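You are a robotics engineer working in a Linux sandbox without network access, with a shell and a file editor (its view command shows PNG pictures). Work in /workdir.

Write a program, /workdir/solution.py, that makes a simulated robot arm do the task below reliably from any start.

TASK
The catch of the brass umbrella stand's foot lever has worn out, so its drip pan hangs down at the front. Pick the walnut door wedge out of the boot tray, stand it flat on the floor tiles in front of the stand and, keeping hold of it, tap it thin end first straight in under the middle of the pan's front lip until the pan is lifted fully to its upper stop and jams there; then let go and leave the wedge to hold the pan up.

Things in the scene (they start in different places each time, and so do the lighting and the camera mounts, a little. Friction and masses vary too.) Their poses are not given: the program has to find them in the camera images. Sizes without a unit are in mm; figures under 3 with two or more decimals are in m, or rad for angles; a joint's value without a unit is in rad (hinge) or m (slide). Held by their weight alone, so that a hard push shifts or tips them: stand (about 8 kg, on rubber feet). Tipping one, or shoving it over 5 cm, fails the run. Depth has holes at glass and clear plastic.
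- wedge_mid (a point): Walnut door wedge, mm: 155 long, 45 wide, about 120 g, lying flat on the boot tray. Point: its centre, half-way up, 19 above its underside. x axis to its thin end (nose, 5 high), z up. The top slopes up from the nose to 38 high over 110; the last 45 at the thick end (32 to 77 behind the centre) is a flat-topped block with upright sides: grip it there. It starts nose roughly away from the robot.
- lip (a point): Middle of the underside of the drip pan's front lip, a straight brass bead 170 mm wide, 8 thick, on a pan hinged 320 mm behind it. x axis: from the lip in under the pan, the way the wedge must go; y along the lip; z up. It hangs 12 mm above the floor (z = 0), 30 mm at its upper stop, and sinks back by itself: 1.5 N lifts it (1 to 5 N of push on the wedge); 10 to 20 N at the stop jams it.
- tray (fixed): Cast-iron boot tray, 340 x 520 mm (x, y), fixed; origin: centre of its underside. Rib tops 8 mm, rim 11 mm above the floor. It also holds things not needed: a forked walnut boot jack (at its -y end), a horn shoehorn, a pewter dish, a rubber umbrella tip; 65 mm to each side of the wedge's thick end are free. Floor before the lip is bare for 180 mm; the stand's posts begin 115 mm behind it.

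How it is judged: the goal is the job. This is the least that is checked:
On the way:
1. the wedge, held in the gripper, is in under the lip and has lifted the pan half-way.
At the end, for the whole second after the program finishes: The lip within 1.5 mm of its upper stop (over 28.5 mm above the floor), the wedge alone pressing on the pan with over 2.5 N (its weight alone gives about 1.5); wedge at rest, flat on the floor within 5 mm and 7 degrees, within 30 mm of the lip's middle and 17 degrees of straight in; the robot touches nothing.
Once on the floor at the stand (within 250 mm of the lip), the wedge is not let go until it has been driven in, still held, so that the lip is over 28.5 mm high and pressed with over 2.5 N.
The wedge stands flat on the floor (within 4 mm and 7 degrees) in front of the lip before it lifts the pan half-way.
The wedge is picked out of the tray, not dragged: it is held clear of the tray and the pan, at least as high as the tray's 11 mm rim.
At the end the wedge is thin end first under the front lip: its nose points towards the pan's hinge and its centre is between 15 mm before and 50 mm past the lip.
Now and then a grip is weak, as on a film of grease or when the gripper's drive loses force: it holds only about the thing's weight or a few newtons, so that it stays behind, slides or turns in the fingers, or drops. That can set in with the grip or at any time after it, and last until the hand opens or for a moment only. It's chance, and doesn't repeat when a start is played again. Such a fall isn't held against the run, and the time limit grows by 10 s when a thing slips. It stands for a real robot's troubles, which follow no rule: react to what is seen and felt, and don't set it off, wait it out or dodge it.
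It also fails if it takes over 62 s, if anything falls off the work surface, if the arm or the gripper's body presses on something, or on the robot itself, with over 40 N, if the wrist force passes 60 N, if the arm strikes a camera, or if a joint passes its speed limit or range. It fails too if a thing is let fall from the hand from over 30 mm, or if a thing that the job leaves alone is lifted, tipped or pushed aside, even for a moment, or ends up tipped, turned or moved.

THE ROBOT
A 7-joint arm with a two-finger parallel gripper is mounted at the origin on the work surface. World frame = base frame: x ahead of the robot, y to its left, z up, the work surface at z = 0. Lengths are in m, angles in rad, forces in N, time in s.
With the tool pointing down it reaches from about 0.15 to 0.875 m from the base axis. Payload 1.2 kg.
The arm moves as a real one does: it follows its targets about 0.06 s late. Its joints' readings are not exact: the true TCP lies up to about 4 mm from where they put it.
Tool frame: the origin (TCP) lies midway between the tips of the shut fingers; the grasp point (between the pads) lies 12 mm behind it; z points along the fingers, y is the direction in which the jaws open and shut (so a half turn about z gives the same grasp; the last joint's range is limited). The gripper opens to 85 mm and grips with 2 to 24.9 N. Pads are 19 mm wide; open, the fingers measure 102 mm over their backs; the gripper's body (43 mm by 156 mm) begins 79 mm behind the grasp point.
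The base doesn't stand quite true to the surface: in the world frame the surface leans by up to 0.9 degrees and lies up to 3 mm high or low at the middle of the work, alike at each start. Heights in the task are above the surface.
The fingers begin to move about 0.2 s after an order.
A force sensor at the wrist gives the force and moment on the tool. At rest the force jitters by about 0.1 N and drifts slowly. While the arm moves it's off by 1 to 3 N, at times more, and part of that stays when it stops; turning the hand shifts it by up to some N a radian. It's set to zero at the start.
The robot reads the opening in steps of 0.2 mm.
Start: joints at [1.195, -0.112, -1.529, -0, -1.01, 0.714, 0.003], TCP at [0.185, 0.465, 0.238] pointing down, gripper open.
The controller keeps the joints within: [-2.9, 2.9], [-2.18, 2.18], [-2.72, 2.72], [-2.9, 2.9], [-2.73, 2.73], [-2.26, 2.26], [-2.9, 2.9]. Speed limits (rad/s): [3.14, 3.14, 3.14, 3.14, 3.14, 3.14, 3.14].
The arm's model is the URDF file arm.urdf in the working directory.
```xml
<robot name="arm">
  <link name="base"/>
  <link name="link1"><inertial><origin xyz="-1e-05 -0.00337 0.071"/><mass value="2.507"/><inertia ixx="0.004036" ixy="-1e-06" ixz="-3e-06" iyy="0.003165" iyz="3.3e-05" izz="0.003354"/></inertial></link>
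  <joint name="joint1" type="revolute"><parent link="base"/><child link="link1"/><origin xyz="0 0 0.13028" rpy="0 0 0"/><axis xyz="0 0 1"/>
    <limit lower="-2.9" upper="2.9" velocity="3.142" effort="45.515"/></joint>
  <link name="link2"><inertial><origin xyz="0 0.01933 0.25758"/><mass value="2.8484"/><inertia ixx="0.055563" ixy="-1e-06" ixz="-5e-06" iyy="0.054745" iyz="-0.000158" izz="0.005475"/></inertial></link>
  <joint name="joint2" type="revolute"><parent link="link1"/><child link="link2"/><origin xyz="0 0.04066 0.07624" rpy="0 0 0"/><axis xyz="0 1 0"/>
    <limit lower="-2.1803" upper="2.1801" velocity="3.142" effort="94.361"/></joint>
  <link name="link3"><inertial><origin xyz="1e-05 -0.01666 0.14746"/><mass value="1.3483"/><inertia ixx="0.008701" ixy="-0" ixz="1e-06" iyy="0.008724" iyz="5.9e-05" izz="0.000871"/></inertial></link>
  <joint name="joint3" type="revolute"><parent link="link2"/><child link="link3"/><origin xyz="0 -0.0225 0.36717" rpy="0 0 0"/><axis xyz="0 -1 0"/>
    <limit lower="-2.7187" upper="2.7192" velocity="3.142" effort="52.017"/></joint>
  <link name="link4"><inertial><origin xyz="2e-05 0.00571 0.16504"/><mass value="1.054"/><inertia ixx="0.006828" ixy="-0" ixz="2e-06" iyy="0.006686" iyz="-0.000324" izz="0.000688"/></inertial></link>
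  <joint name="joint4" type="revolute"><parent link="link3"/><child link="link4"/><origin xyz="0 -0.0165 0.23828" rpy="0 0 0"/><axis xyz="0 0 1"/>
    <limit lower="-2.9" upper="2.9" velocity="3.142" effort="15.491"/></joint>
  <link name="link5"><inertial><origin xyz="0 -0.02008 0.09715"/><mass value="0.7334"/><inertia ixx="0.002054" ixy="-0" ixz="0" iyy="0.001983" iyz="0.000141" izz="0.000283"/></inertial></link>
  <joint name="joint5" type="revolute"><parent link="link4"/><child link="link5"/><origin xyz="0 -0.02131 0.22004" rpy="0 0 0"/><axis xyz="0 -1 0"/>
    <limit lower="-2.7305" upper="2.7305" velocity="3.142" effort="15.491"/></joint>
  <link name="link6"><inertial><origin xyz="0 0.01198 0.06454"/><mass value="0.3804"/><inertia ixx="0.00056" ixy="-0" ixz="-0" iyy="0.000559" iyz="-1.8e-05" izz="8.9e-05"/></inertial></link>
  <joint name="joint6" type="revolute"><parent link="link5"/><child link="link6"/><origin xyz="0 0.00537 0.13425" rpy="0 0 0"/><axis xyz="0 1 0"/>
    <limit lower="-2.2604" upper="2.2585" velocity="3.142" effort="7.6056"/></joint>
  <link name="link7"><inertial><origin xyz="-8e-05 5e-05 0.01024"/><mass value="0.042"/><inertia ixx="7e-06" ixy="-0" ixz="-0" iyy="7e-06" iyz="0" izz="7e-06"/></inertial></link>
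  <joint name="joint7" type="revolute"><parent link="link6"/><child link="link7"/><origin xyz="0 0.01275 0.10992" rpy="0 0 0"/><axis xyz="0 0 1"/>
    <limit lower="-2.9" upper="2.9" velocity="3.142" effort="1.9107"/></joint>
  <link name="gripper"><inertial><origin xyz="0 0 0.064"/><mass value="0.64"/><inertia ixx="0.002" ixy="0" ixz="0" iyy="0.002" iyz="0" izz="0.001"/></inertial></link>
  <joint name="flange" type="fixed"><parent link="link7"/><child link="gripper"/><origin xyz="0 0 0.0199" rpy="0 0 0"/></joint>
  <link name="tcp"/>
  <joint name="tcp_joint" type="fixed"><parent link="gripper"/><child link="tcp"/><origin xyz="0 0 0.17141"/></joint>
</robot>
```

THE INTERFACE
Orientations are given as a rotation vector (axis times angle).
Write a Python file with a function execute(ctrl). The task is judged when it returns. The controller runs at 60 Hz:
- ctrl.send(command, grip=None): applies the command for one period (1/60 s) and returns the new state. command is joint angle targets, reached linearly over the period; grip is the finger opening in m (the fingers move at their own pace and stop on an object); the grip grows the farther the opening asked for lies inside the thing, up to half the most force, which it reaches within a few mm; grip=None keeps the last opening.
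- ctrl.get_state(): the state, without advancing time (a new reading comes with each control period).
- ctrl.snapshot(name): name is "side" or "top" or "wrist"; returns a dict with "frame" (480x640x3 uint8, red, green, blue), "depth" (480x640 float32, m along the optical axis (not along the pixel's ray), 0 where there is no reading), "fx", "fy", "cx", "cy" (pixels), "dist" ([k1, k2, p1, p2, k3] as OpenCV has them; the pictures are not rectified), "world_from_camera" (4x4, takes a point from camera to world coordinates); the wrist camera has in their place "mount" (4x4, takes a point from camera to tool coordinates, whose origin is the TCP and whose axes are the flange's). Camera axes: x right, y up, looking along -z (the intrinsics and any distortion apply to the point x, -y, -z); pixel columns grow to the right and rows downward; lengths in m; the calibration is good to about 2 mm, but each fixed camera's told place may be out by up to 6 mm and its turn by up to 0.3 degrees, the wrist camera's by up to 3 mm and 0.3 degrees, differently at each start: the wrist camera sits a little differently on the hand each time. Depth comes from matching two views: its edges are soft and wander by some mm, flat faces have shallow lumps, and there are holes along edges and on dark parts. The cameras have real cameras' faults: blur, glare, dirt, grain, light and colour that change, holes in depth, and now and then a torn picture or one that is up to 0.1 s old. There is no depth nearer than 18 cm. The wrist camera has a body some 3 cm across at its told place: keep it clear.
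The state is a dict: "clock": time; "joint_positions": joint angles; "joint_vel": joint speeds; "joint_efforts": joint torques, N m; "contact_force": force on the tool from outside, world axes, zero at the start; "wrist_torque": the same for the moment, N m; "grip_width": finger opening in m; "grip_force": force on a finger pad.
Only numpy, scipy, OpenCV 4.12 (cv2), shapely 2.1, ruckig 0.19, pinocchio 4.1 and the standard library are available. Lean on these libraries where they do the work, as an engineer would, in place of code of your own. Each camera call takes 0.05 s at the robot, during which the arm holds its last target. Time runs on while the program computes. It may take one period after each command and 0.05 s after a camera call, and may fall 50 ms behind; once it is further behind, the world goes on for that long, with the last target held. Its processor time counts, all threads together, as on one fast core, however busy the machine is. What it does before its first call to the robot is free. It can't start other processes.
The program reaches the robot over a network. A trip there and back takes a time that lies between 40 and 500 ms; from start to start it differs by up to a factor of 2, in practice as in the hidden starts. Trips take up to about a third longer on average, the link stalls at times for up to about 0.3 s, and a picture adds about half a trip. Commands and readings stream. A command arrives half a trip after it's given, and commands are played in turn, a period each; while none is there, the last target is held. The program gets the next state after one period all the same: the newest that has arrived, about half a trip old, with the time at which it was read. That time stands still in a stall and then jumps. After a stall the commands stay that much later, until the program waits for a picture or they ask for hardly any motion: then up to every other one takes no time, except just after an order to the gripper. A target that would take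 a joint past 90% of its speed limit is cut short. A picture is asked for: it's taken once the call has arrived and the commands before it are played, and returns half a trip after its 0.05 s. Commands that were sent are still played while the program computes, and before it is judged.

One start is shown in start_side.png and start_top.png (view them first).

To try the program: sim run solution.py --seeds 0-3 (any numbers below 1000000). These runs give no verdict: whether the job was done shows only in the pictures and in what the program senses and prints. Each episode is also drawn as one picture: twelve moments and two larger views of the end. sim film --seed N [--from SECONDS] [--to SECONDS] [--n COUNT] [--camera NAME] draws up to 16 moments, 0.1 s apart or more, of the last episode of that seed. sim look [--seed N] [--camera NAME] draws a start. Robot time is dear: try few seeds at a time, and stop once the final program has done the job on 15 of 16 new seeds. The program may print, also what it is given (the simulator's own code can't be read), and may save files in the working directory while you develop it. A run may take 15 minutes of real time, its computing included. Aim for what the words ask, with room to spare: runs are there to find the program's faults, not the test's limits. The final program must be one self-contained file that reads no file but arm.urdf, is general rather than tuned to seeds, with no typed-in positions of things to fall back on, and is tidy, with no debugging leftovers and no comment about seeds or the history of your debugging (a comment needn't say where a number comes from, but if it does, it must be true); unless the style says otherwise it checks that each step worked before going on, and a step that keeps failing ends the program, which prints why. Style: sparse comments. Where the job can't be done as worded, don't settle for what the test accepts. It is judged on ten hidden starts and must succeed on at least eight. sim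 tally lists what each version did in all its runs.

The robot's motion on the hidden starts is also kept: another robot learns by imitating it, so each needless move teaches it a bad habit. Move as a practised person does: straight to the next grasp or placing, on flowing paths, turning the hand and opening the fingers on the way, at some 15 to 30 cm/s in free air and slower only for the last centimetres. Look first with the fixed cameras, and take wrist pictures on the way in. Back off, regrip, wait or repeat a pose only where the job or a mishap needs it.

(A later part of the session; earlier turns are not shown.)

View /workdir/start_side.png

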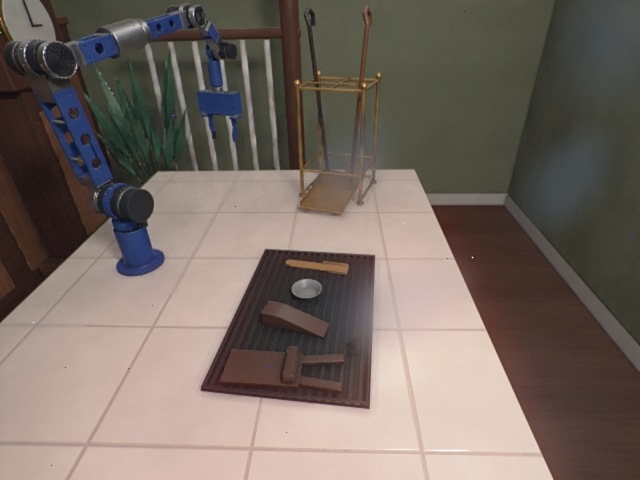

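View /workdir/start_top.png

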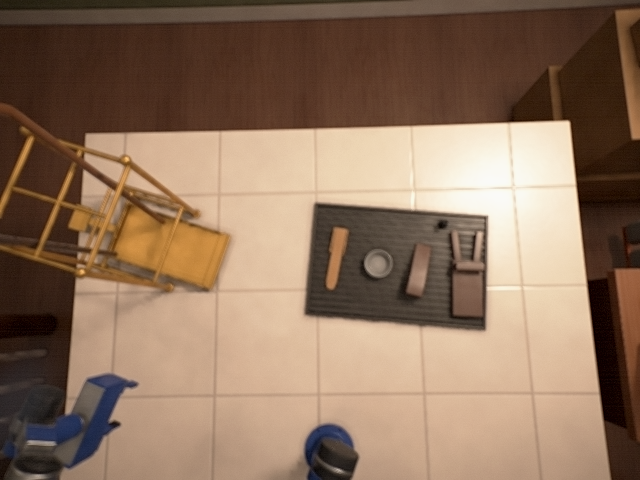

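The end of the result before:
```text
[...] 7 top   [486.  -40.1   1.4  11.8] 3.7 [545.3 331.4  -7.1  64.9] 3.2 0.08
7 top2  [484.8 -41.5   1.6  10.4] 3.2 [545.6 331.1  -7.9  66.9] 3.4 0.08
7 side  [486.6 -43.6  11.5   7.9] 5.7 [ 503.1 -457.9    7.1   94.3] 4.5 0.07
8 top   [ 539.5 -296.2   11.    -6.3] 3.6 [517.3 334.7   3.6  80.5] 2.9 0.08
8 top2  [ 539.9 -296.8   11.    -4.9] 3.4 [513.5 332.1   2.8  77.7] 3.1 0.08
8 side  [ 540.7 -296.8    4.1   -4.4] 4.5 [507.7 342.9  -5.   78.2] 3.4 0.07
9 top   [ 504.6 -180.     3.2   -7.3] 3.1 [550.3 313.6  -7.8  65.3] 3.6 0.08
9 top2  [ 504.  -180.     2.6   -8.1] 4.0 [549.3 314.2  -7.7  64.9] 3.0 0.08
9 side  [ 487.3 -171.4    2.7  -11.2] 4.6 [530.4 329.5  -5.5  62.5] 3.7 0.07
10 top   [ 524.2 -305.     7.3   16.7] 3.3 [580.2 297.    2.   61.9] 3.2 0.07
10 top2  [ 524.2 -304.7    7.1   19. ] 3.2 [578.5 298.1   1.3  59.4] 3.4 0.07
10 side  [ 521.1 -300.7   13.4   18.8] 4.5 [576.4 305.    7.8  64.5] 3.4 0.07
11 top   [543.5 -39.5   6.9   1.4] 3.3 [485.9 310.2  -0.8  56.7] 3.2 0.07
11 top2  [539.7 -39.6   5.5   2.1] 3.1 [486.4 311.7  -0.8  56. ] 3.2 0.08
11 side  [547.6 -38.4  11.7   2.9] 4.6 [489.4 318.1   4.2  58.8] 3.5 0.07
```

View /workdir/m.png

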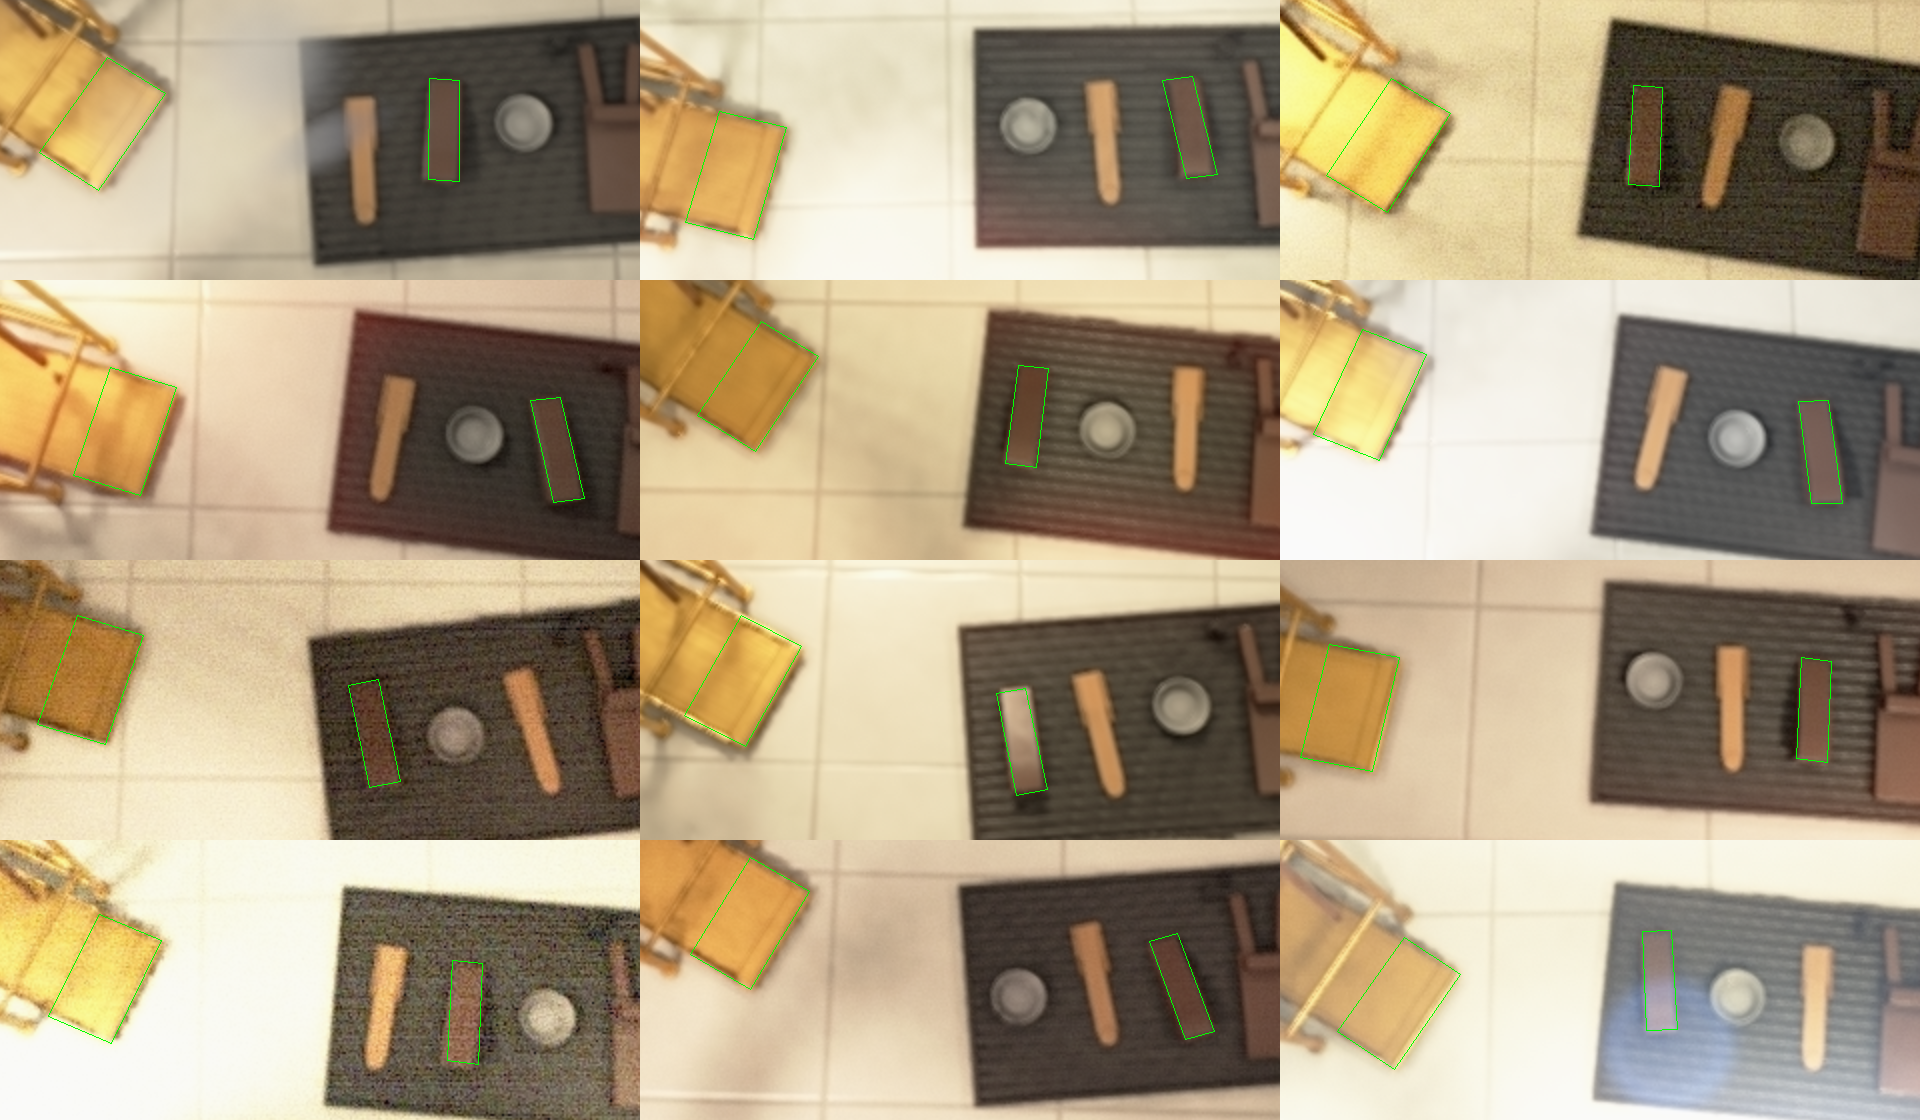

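```bash
cd /workdir; cp solution.py base.py; cat >> base.py <<'E'


def tool_rotation(yaw):
    c, s = np.cos(yaw), np.sin(yaw)
    return np.array([[-c, -s, 0], [-s, c, 0], [0, 0, -1]])


class Arm:
    def __init__(self, ctrl):
        self.model = pin.buildModelFromUrdf("arm.urdf")
        self.data = self.model.createData()
        self.frame = self.model.getFrameId("tcp")
        self.ctrl = ctrl
        self.state = ctrl.get_state()
        self.q = np.array(self.state["joint_positions"])
        self.rest = self.q.copy()
        self.pose = self.measured()
        self.grip = None

    def tool(self, q):
        pin.framesForwardKinematics(self.model, self.data, np.asarray(q))
        return self.data.oMf[self.frame].homogeneous

    def measured(self):
        tool = self.tool(self.state["joint_positions"])
        return np.r_[tool[:3, 3], np.arctan2(-tool[1, 0], -tool[0, 0])]

    def step(self, pose):
        rotation = tool_rotation(pose[3])
        bias = 0.02 * (self.rest - self.q) * [0, 0, 0, 1, 1, 1, 0]
        for _ in range(2):
            tool = self.tool(self.q)
            error = np.r_[pose[:3] - tool[:3, 3], pin.log3(rotation @ tool[:3, :3].T)]
            jacobian = pin.computeFrameJacobian(self.model, self.data, self.q, self.frame, pin.LOCAL_WORLD_ALIGNED)
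            self.q = self.q + bias + jacobian.T @ np.linalg.solve(
                jacobian @ jacobian.T + 1e-5 * np.eye(6), error - jacobian @ bias)
            bias = np.zeros(7)
        self.pose = np.array(pose)
        self.state = self.ctrl.send(self.q, self.grip)

    def wait(self, seconds):
        for _ in range(round(seconds / DT)):
            self.step(self.pose)

    def move(self, *poses, speed=0.28):
        pts=np.array([self.pose,*poses]); k=min(2,len(pts)-1)
        sp=BSpline(np.r_[[0]*k,np.linspace(0,1,len(pts)-k+1),[1]*k],pts,k)(np.linspace(0,1,400))
        s=np.r_[0,np.cumsum(np.linalg.norm(np.diff(sp,axis=0)*[1,1,1,.1],axis=1))]
        i=InputParameter(1); i.current_position=[0]; i.target_position=[s[-1]]; i.max_velocity=[speed]; i.max_acceleration=[.6]; i.max_jerk=[4]
        tr=Trajectory(1); Ruckig(1).calculate(i,tr)
        for t in np.arange(DT,tr.duration+DT,DT):
            d=tr.at_time(min(t,tr.duration))[0][0]
            self.step([np.interp(d,s,c) for c in sp.T])
E
cat > rec.py <<'E'

import pickle as _pk, time as _tm
_execute=execute
class _Rec:
    def __init__(s,c): s.c=c; s.log=[]; s.shots=[]
    def get_state(s): return s.c.get_state()
    def send(s,q,grip=None):
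        if '_inject' in globals(): q,grip=_inject(s,q,grip)
        st=s.c.send(q,grip); s.log.append((np.array(q),grip,st)); return st
    def snapshot(s,n):
        x=s.c.snapshot(n); s.shots.append((n,len(s.log),s.c.get_state(),x)); return x
def execute(ctrl):
    r=_Rec(ctrl)
    try: _execute(r)
    finally:
        name=f'/workdir/data/r_{_tm.time_ns()//1000000%100000000}.pkl'
        print('log',name,'end',r.get_state()['clock'])
        _pk.dump((r.log,r.shots),open(name,'wb'))
E
cat > exp1.py <<'E'
def execute(ctrl):
    U=np.array([1000,1000,1000,57.3]); np.set_printoptions(precision=1,suppress=True)
    a=Arm(ctrl)
    s=ctrl.snapshot('top');P=cloud(s,s['world_from_camera'],1);f=fit_floor(P)
    w,we=refine(WedgeShape,P,search(WedgeShape,P,f)); l,le=refine(PanShape,P,search(PanShape,P,f))
    print(w*U,l*U)
    def look():
        a.wait(.2); s=ctrl.snapshot('wrist'); T=a.tool(ctrl.get_state()['joint_positions'])@s['mount']; return cloud(s,T,3)
    a.grip=.075
    a.move(shifted(w,GRASP_X,0,.11))
    w,we=refine(WedgeShape,look(),w); print(w*U,we)
    a.move(shifted(w,GRASP_X,0,.06),shifted(w,GRASP_X,0,GRASP_Z+.002),speed=.15)
    a.grip=.03; a.wait(1.0); look()
    p=shifted(l,-.1+GRASP_X,0,.08)
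    a.move(a.pose+.1*UP,p+.02*UP,p)
    P=look(); l,le=refine(PanShape,P,l); print(l*U,le,fit_floor(P))
    p=shifted(l,-.095+GRASP_X,0,GRASP_Z+.01)
    a.move(p,speed=.12); a.wait(.3); f0=a.state['contact_force'].copy()
    for i in range(300):
        a.step(a.pose-UP*.005*DT)
        if a.state['contact_force'][2]-f0[2]>5: break
    print('floor',a.pose*U); look()
    ax=np.array([np.cos(l[3]),np.sin(l[3]),0])
    for i in range(900):
        F=a.state['contact_force']-f0
        x=local(l,a.pose)[0]-GRASP_X
        a.step(shifted(a.pose,(.04 if x<-.01 else .006)*DT,0,np.clip((F[2]-3)*.0005,-.004,.004)*DT))
        if -F@ax>15 or x>.025: break
    print('x',x,F); a.wait(.5); look()
    a.grip=.07; a.wait(.8); look()
    a.move(shifted(a.pose,-.0,0,.06),shifted(a.pose,-.03,0,.11)); look()
E
cat base.py exp1.py rec.py > dev.py; sim run dev.py --seeds 0
```

```text
seed 0: ran (25.75 s, 0.12 s of it while the program computed)
  peaks (forces smoothed over 0.04 s; joint_speed as a share of its limit): {'wrist_N': 21.83, 'joint_speed': 0.39}
  printed:
    [ 563.7 -155.1    5.1   -3.4] [551.1 304.4  -2.9  57.1]
    [ 559.4 -156.2   10.5   -4.8] 0.0021654541653726937
    [670.   23.    2.8 329.2] 0.0005457712406032693 [-0. -0.  0.]
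    floor [542.   99.3   7.5 329.2]
    x 0.0033333333333301907 [-6.7 18.2  5.3]
    log /workdir/data/r_88028256.pkl end 24.425
seed 0 drawn, picture: /workdir/pics/film_13_0.png
1 run
```

View /workdir/pics/film_13_0.png

```bash
cd /workdir; cat > shots.py <<'E'
import sys,pickle,cv2,numpy as np,pinocchio as pin,viz
m=pin.buildModelFromUrdf('arm.urdf');d=m.createData();fid=m.getFrameId('tcp')
def fk(q): pin.framesForwardKinematics(m,d,np.array(q)); return d.oMf[fid].homogeneous
if __name__=='__main__':
    log,shots=pickle.load(open(sys.argv[1],'rb'))
    ims=[]
    for n,i,st,s in shots:
        if n=='wrist': ims.append(np.hstack([s['frame'][...,::-1],viz.hz(s,fk(st['joint_positions'])@s['mount'])]))
    if len(ims)%2: ims.append(ims[0]*0)
    cv2.imwrite('m.png',cv2.resize(np.vstack([np.hstack(ims[i:i+2]) for i in range(0,len(ims),2)]),None,fx=.78,fy=.78,interpolation=cv2.INTER_AREA))
E
python3 shots.py data/r_88028256.pkl
```

View /workdir/m.png

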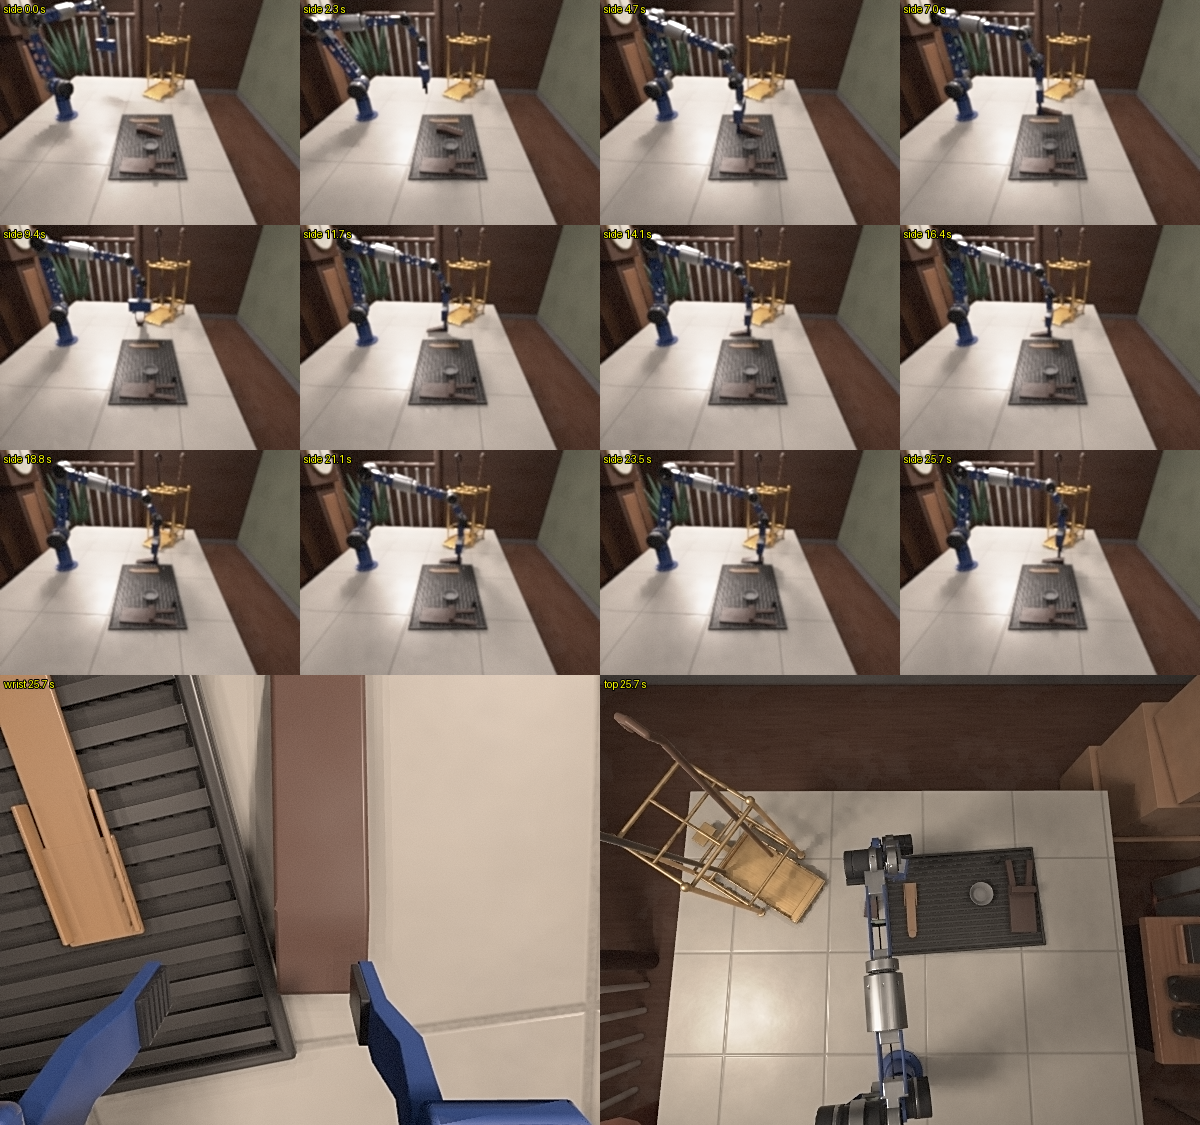

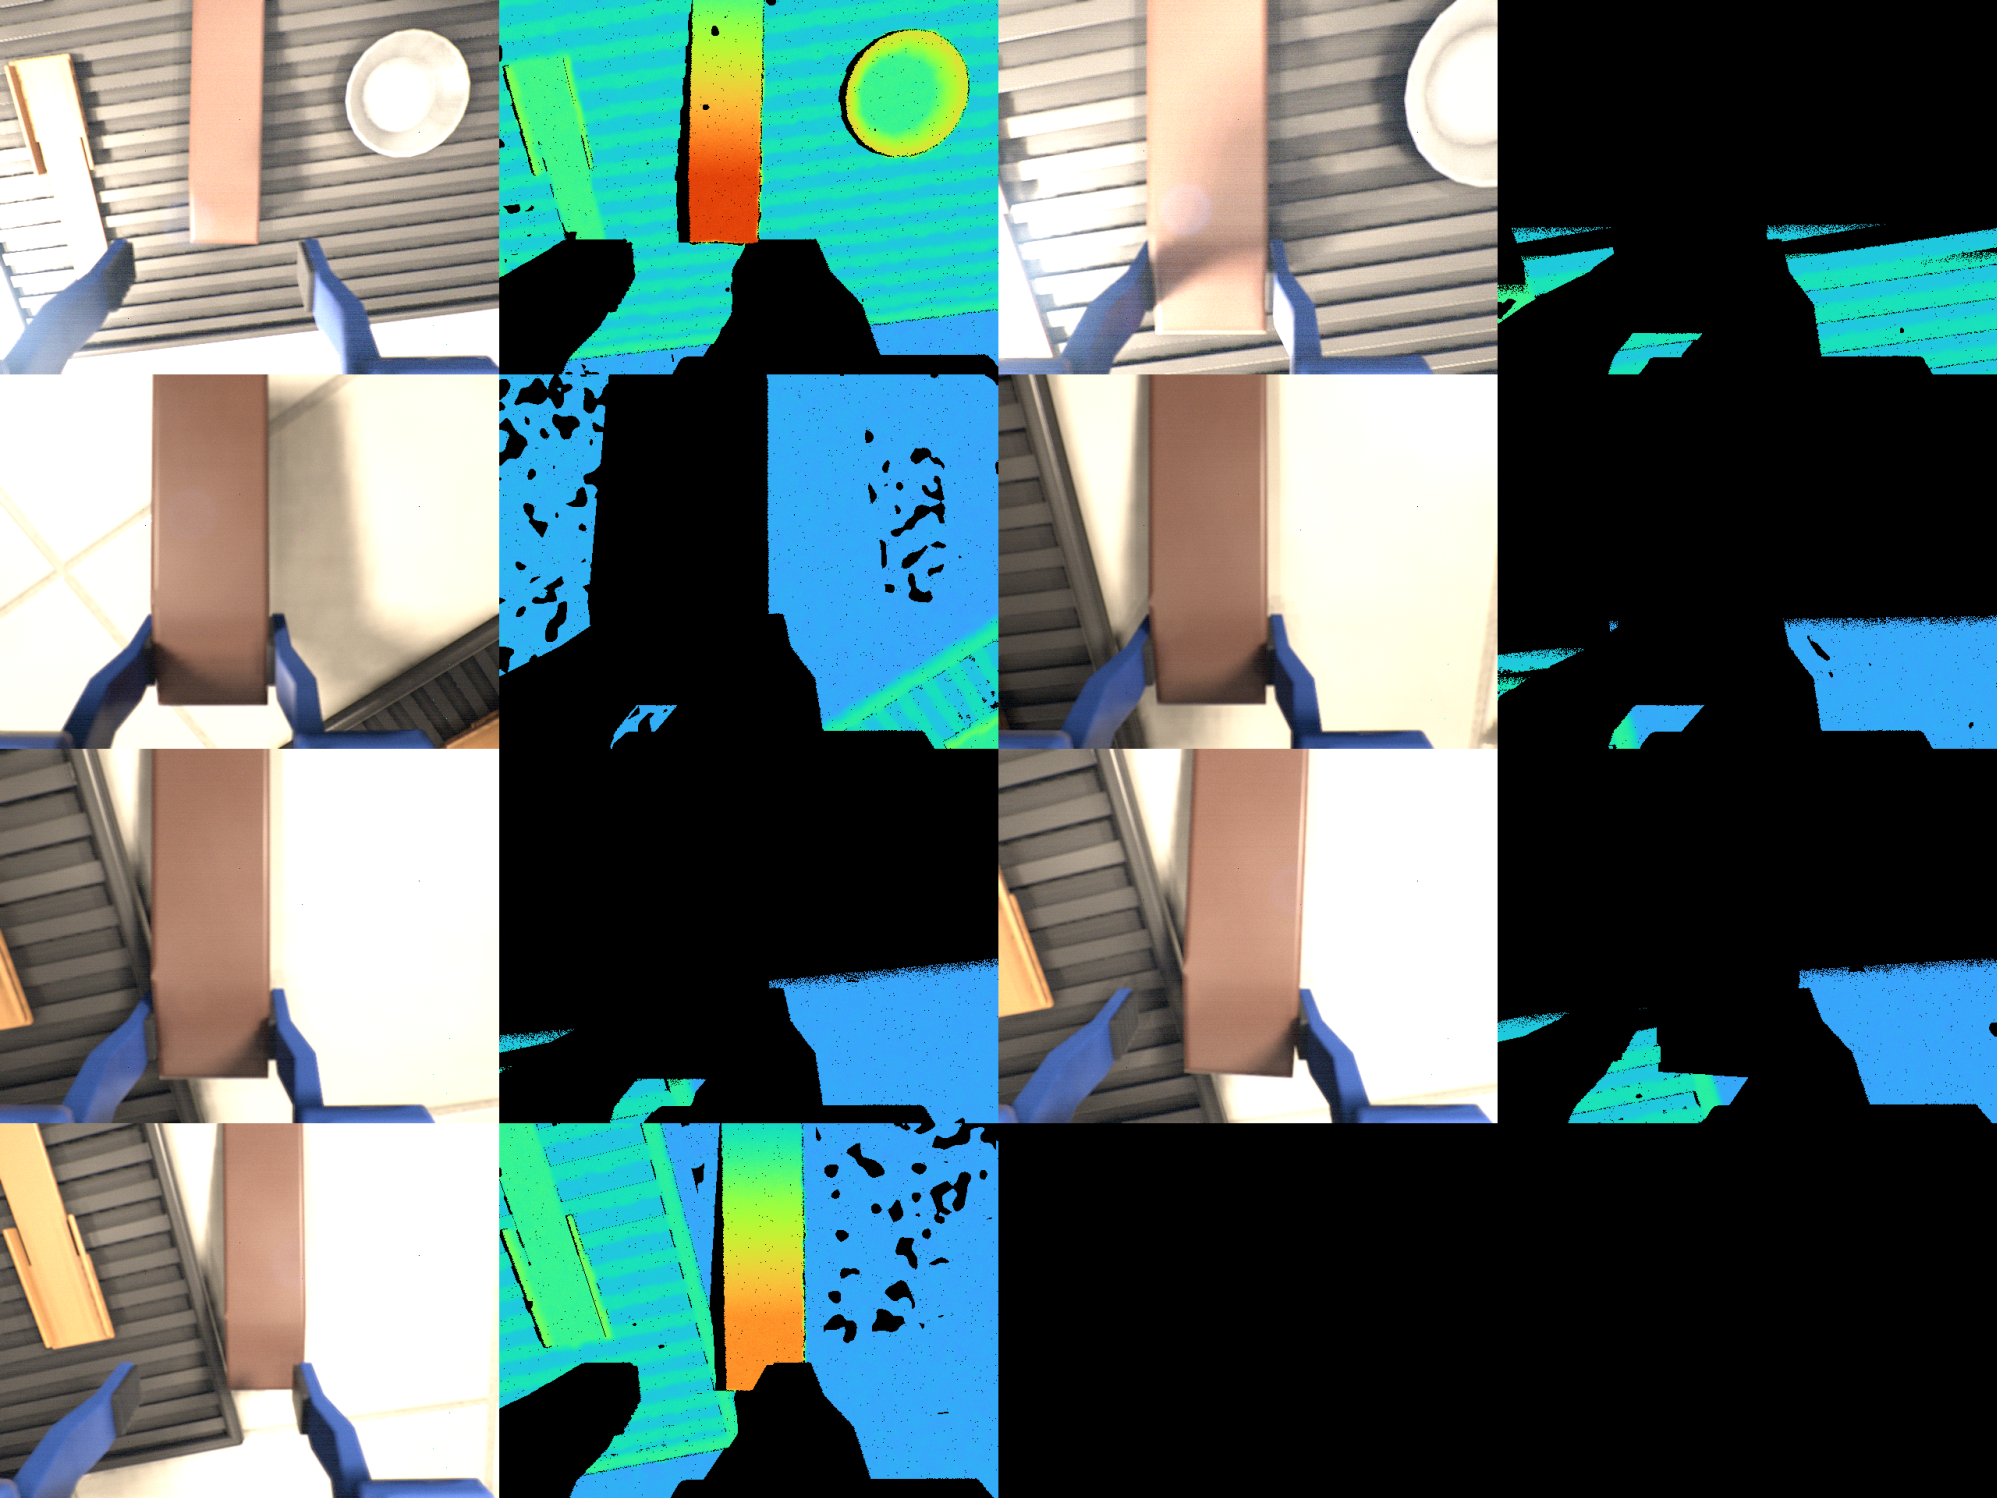

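```bash
cd /workdir; cat > plot.py <<'E'
import sys,pickle,cv2,numpy as np
from shots import fk
log,shots=pickle.load(open(sys.argv[1],'rb'))
t0,t1=(float(sys.argv[2]),float(sys.argv[3])) if len(sys.argv)>2 else (0,999)
log=[l for l in log if t0<=l[2]['clock']<=t1]
t=np.array([l[2]['clock'] for l in log])
C=np.array([fk(l[0]) for l in log]);M=np.array([fk(l[2]['joint_positions']) for l in log])
yaw=np.arctan2(-C[:,0,1],C[:,1,1])
def loc(v): c,s=np.cos(yaw),np.sin(yaw); return np.c_[c*v[:,0]+s*v[:,1],c*v[:,1]-s*v[:,0],v[:,2]]
g=lambda k:np.array([l[2][k] for l in log])
panels=[('z mm, speed cm/s',np.c_[M[:,2,3]*1000,np.r_[0,np.linalg.norm(np.diff(C[:,:3,3],axis=0),axis=1)*6000]]),('meas-cmd mm',np.clip(loc(M[:,:3,3]-C[:,:3,3])*1000,-8,8)),('F',loc(g('contact_force'))),('T',loc(g('wrist_torque'))),('gripw,force',np.c_[g('grip_width')*1000,g('grip_force')])]
W,H=1800,260;out=[]
for n,Y in panels:
    im=np.full((H,W,3),255,np.uint8);lo,hi=Y.min(),Y.max()+1e-9
    X=60+(t-t[0])/(t[-1]-t[0])*(W-70);fy=lambda y:H-15-(y-lo)/(hi-lo)*(H-30)
    st=10**np.floor(np.log10((hi-lo)/2)); st*= 1 if (hi-lo)/st<10 else 2
    for y in np.arange(np.ceil(lo/st)*st,hi,st): cv2.line(im,(60,int(fy(y))),(W,int(fy(y))),(220,)*3);cv2.putText(im,f'{y:.3g}',(2,int(fy(y))+4),0,.4,(0,0,0))
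    for x in np.arange(np.ceil(t[0]),t[-1],1): xx=int(np.interp(x,t,X));cv2.line(im,(xx,0),(xx,H),(220,)*3);cv2.putText(im,f'{x:.0f}',(xx,H-2),0,.4,(0,0,0))
    for y,c in zip(Y.T,[(0,0,255),(0,160,0),(255,0,0)]): cv2.polylines(im,[np.c_[X,fy(y)].astype(np.int32)],False,c,1,cv2.LINE_AA)
    cv2.putText(im,n,(70,14),0,.5,(0,0,0));out.append(im)
cv2.imwrite('p.png',np.vstack(out))
E
python3 plot.py data/r_88028256.pkl 0 12; cp p.png p0.png; python3 plot.py data/r_88028256.pkl 11 25
```

View /workdir/p0.png

View /workdir/p.png

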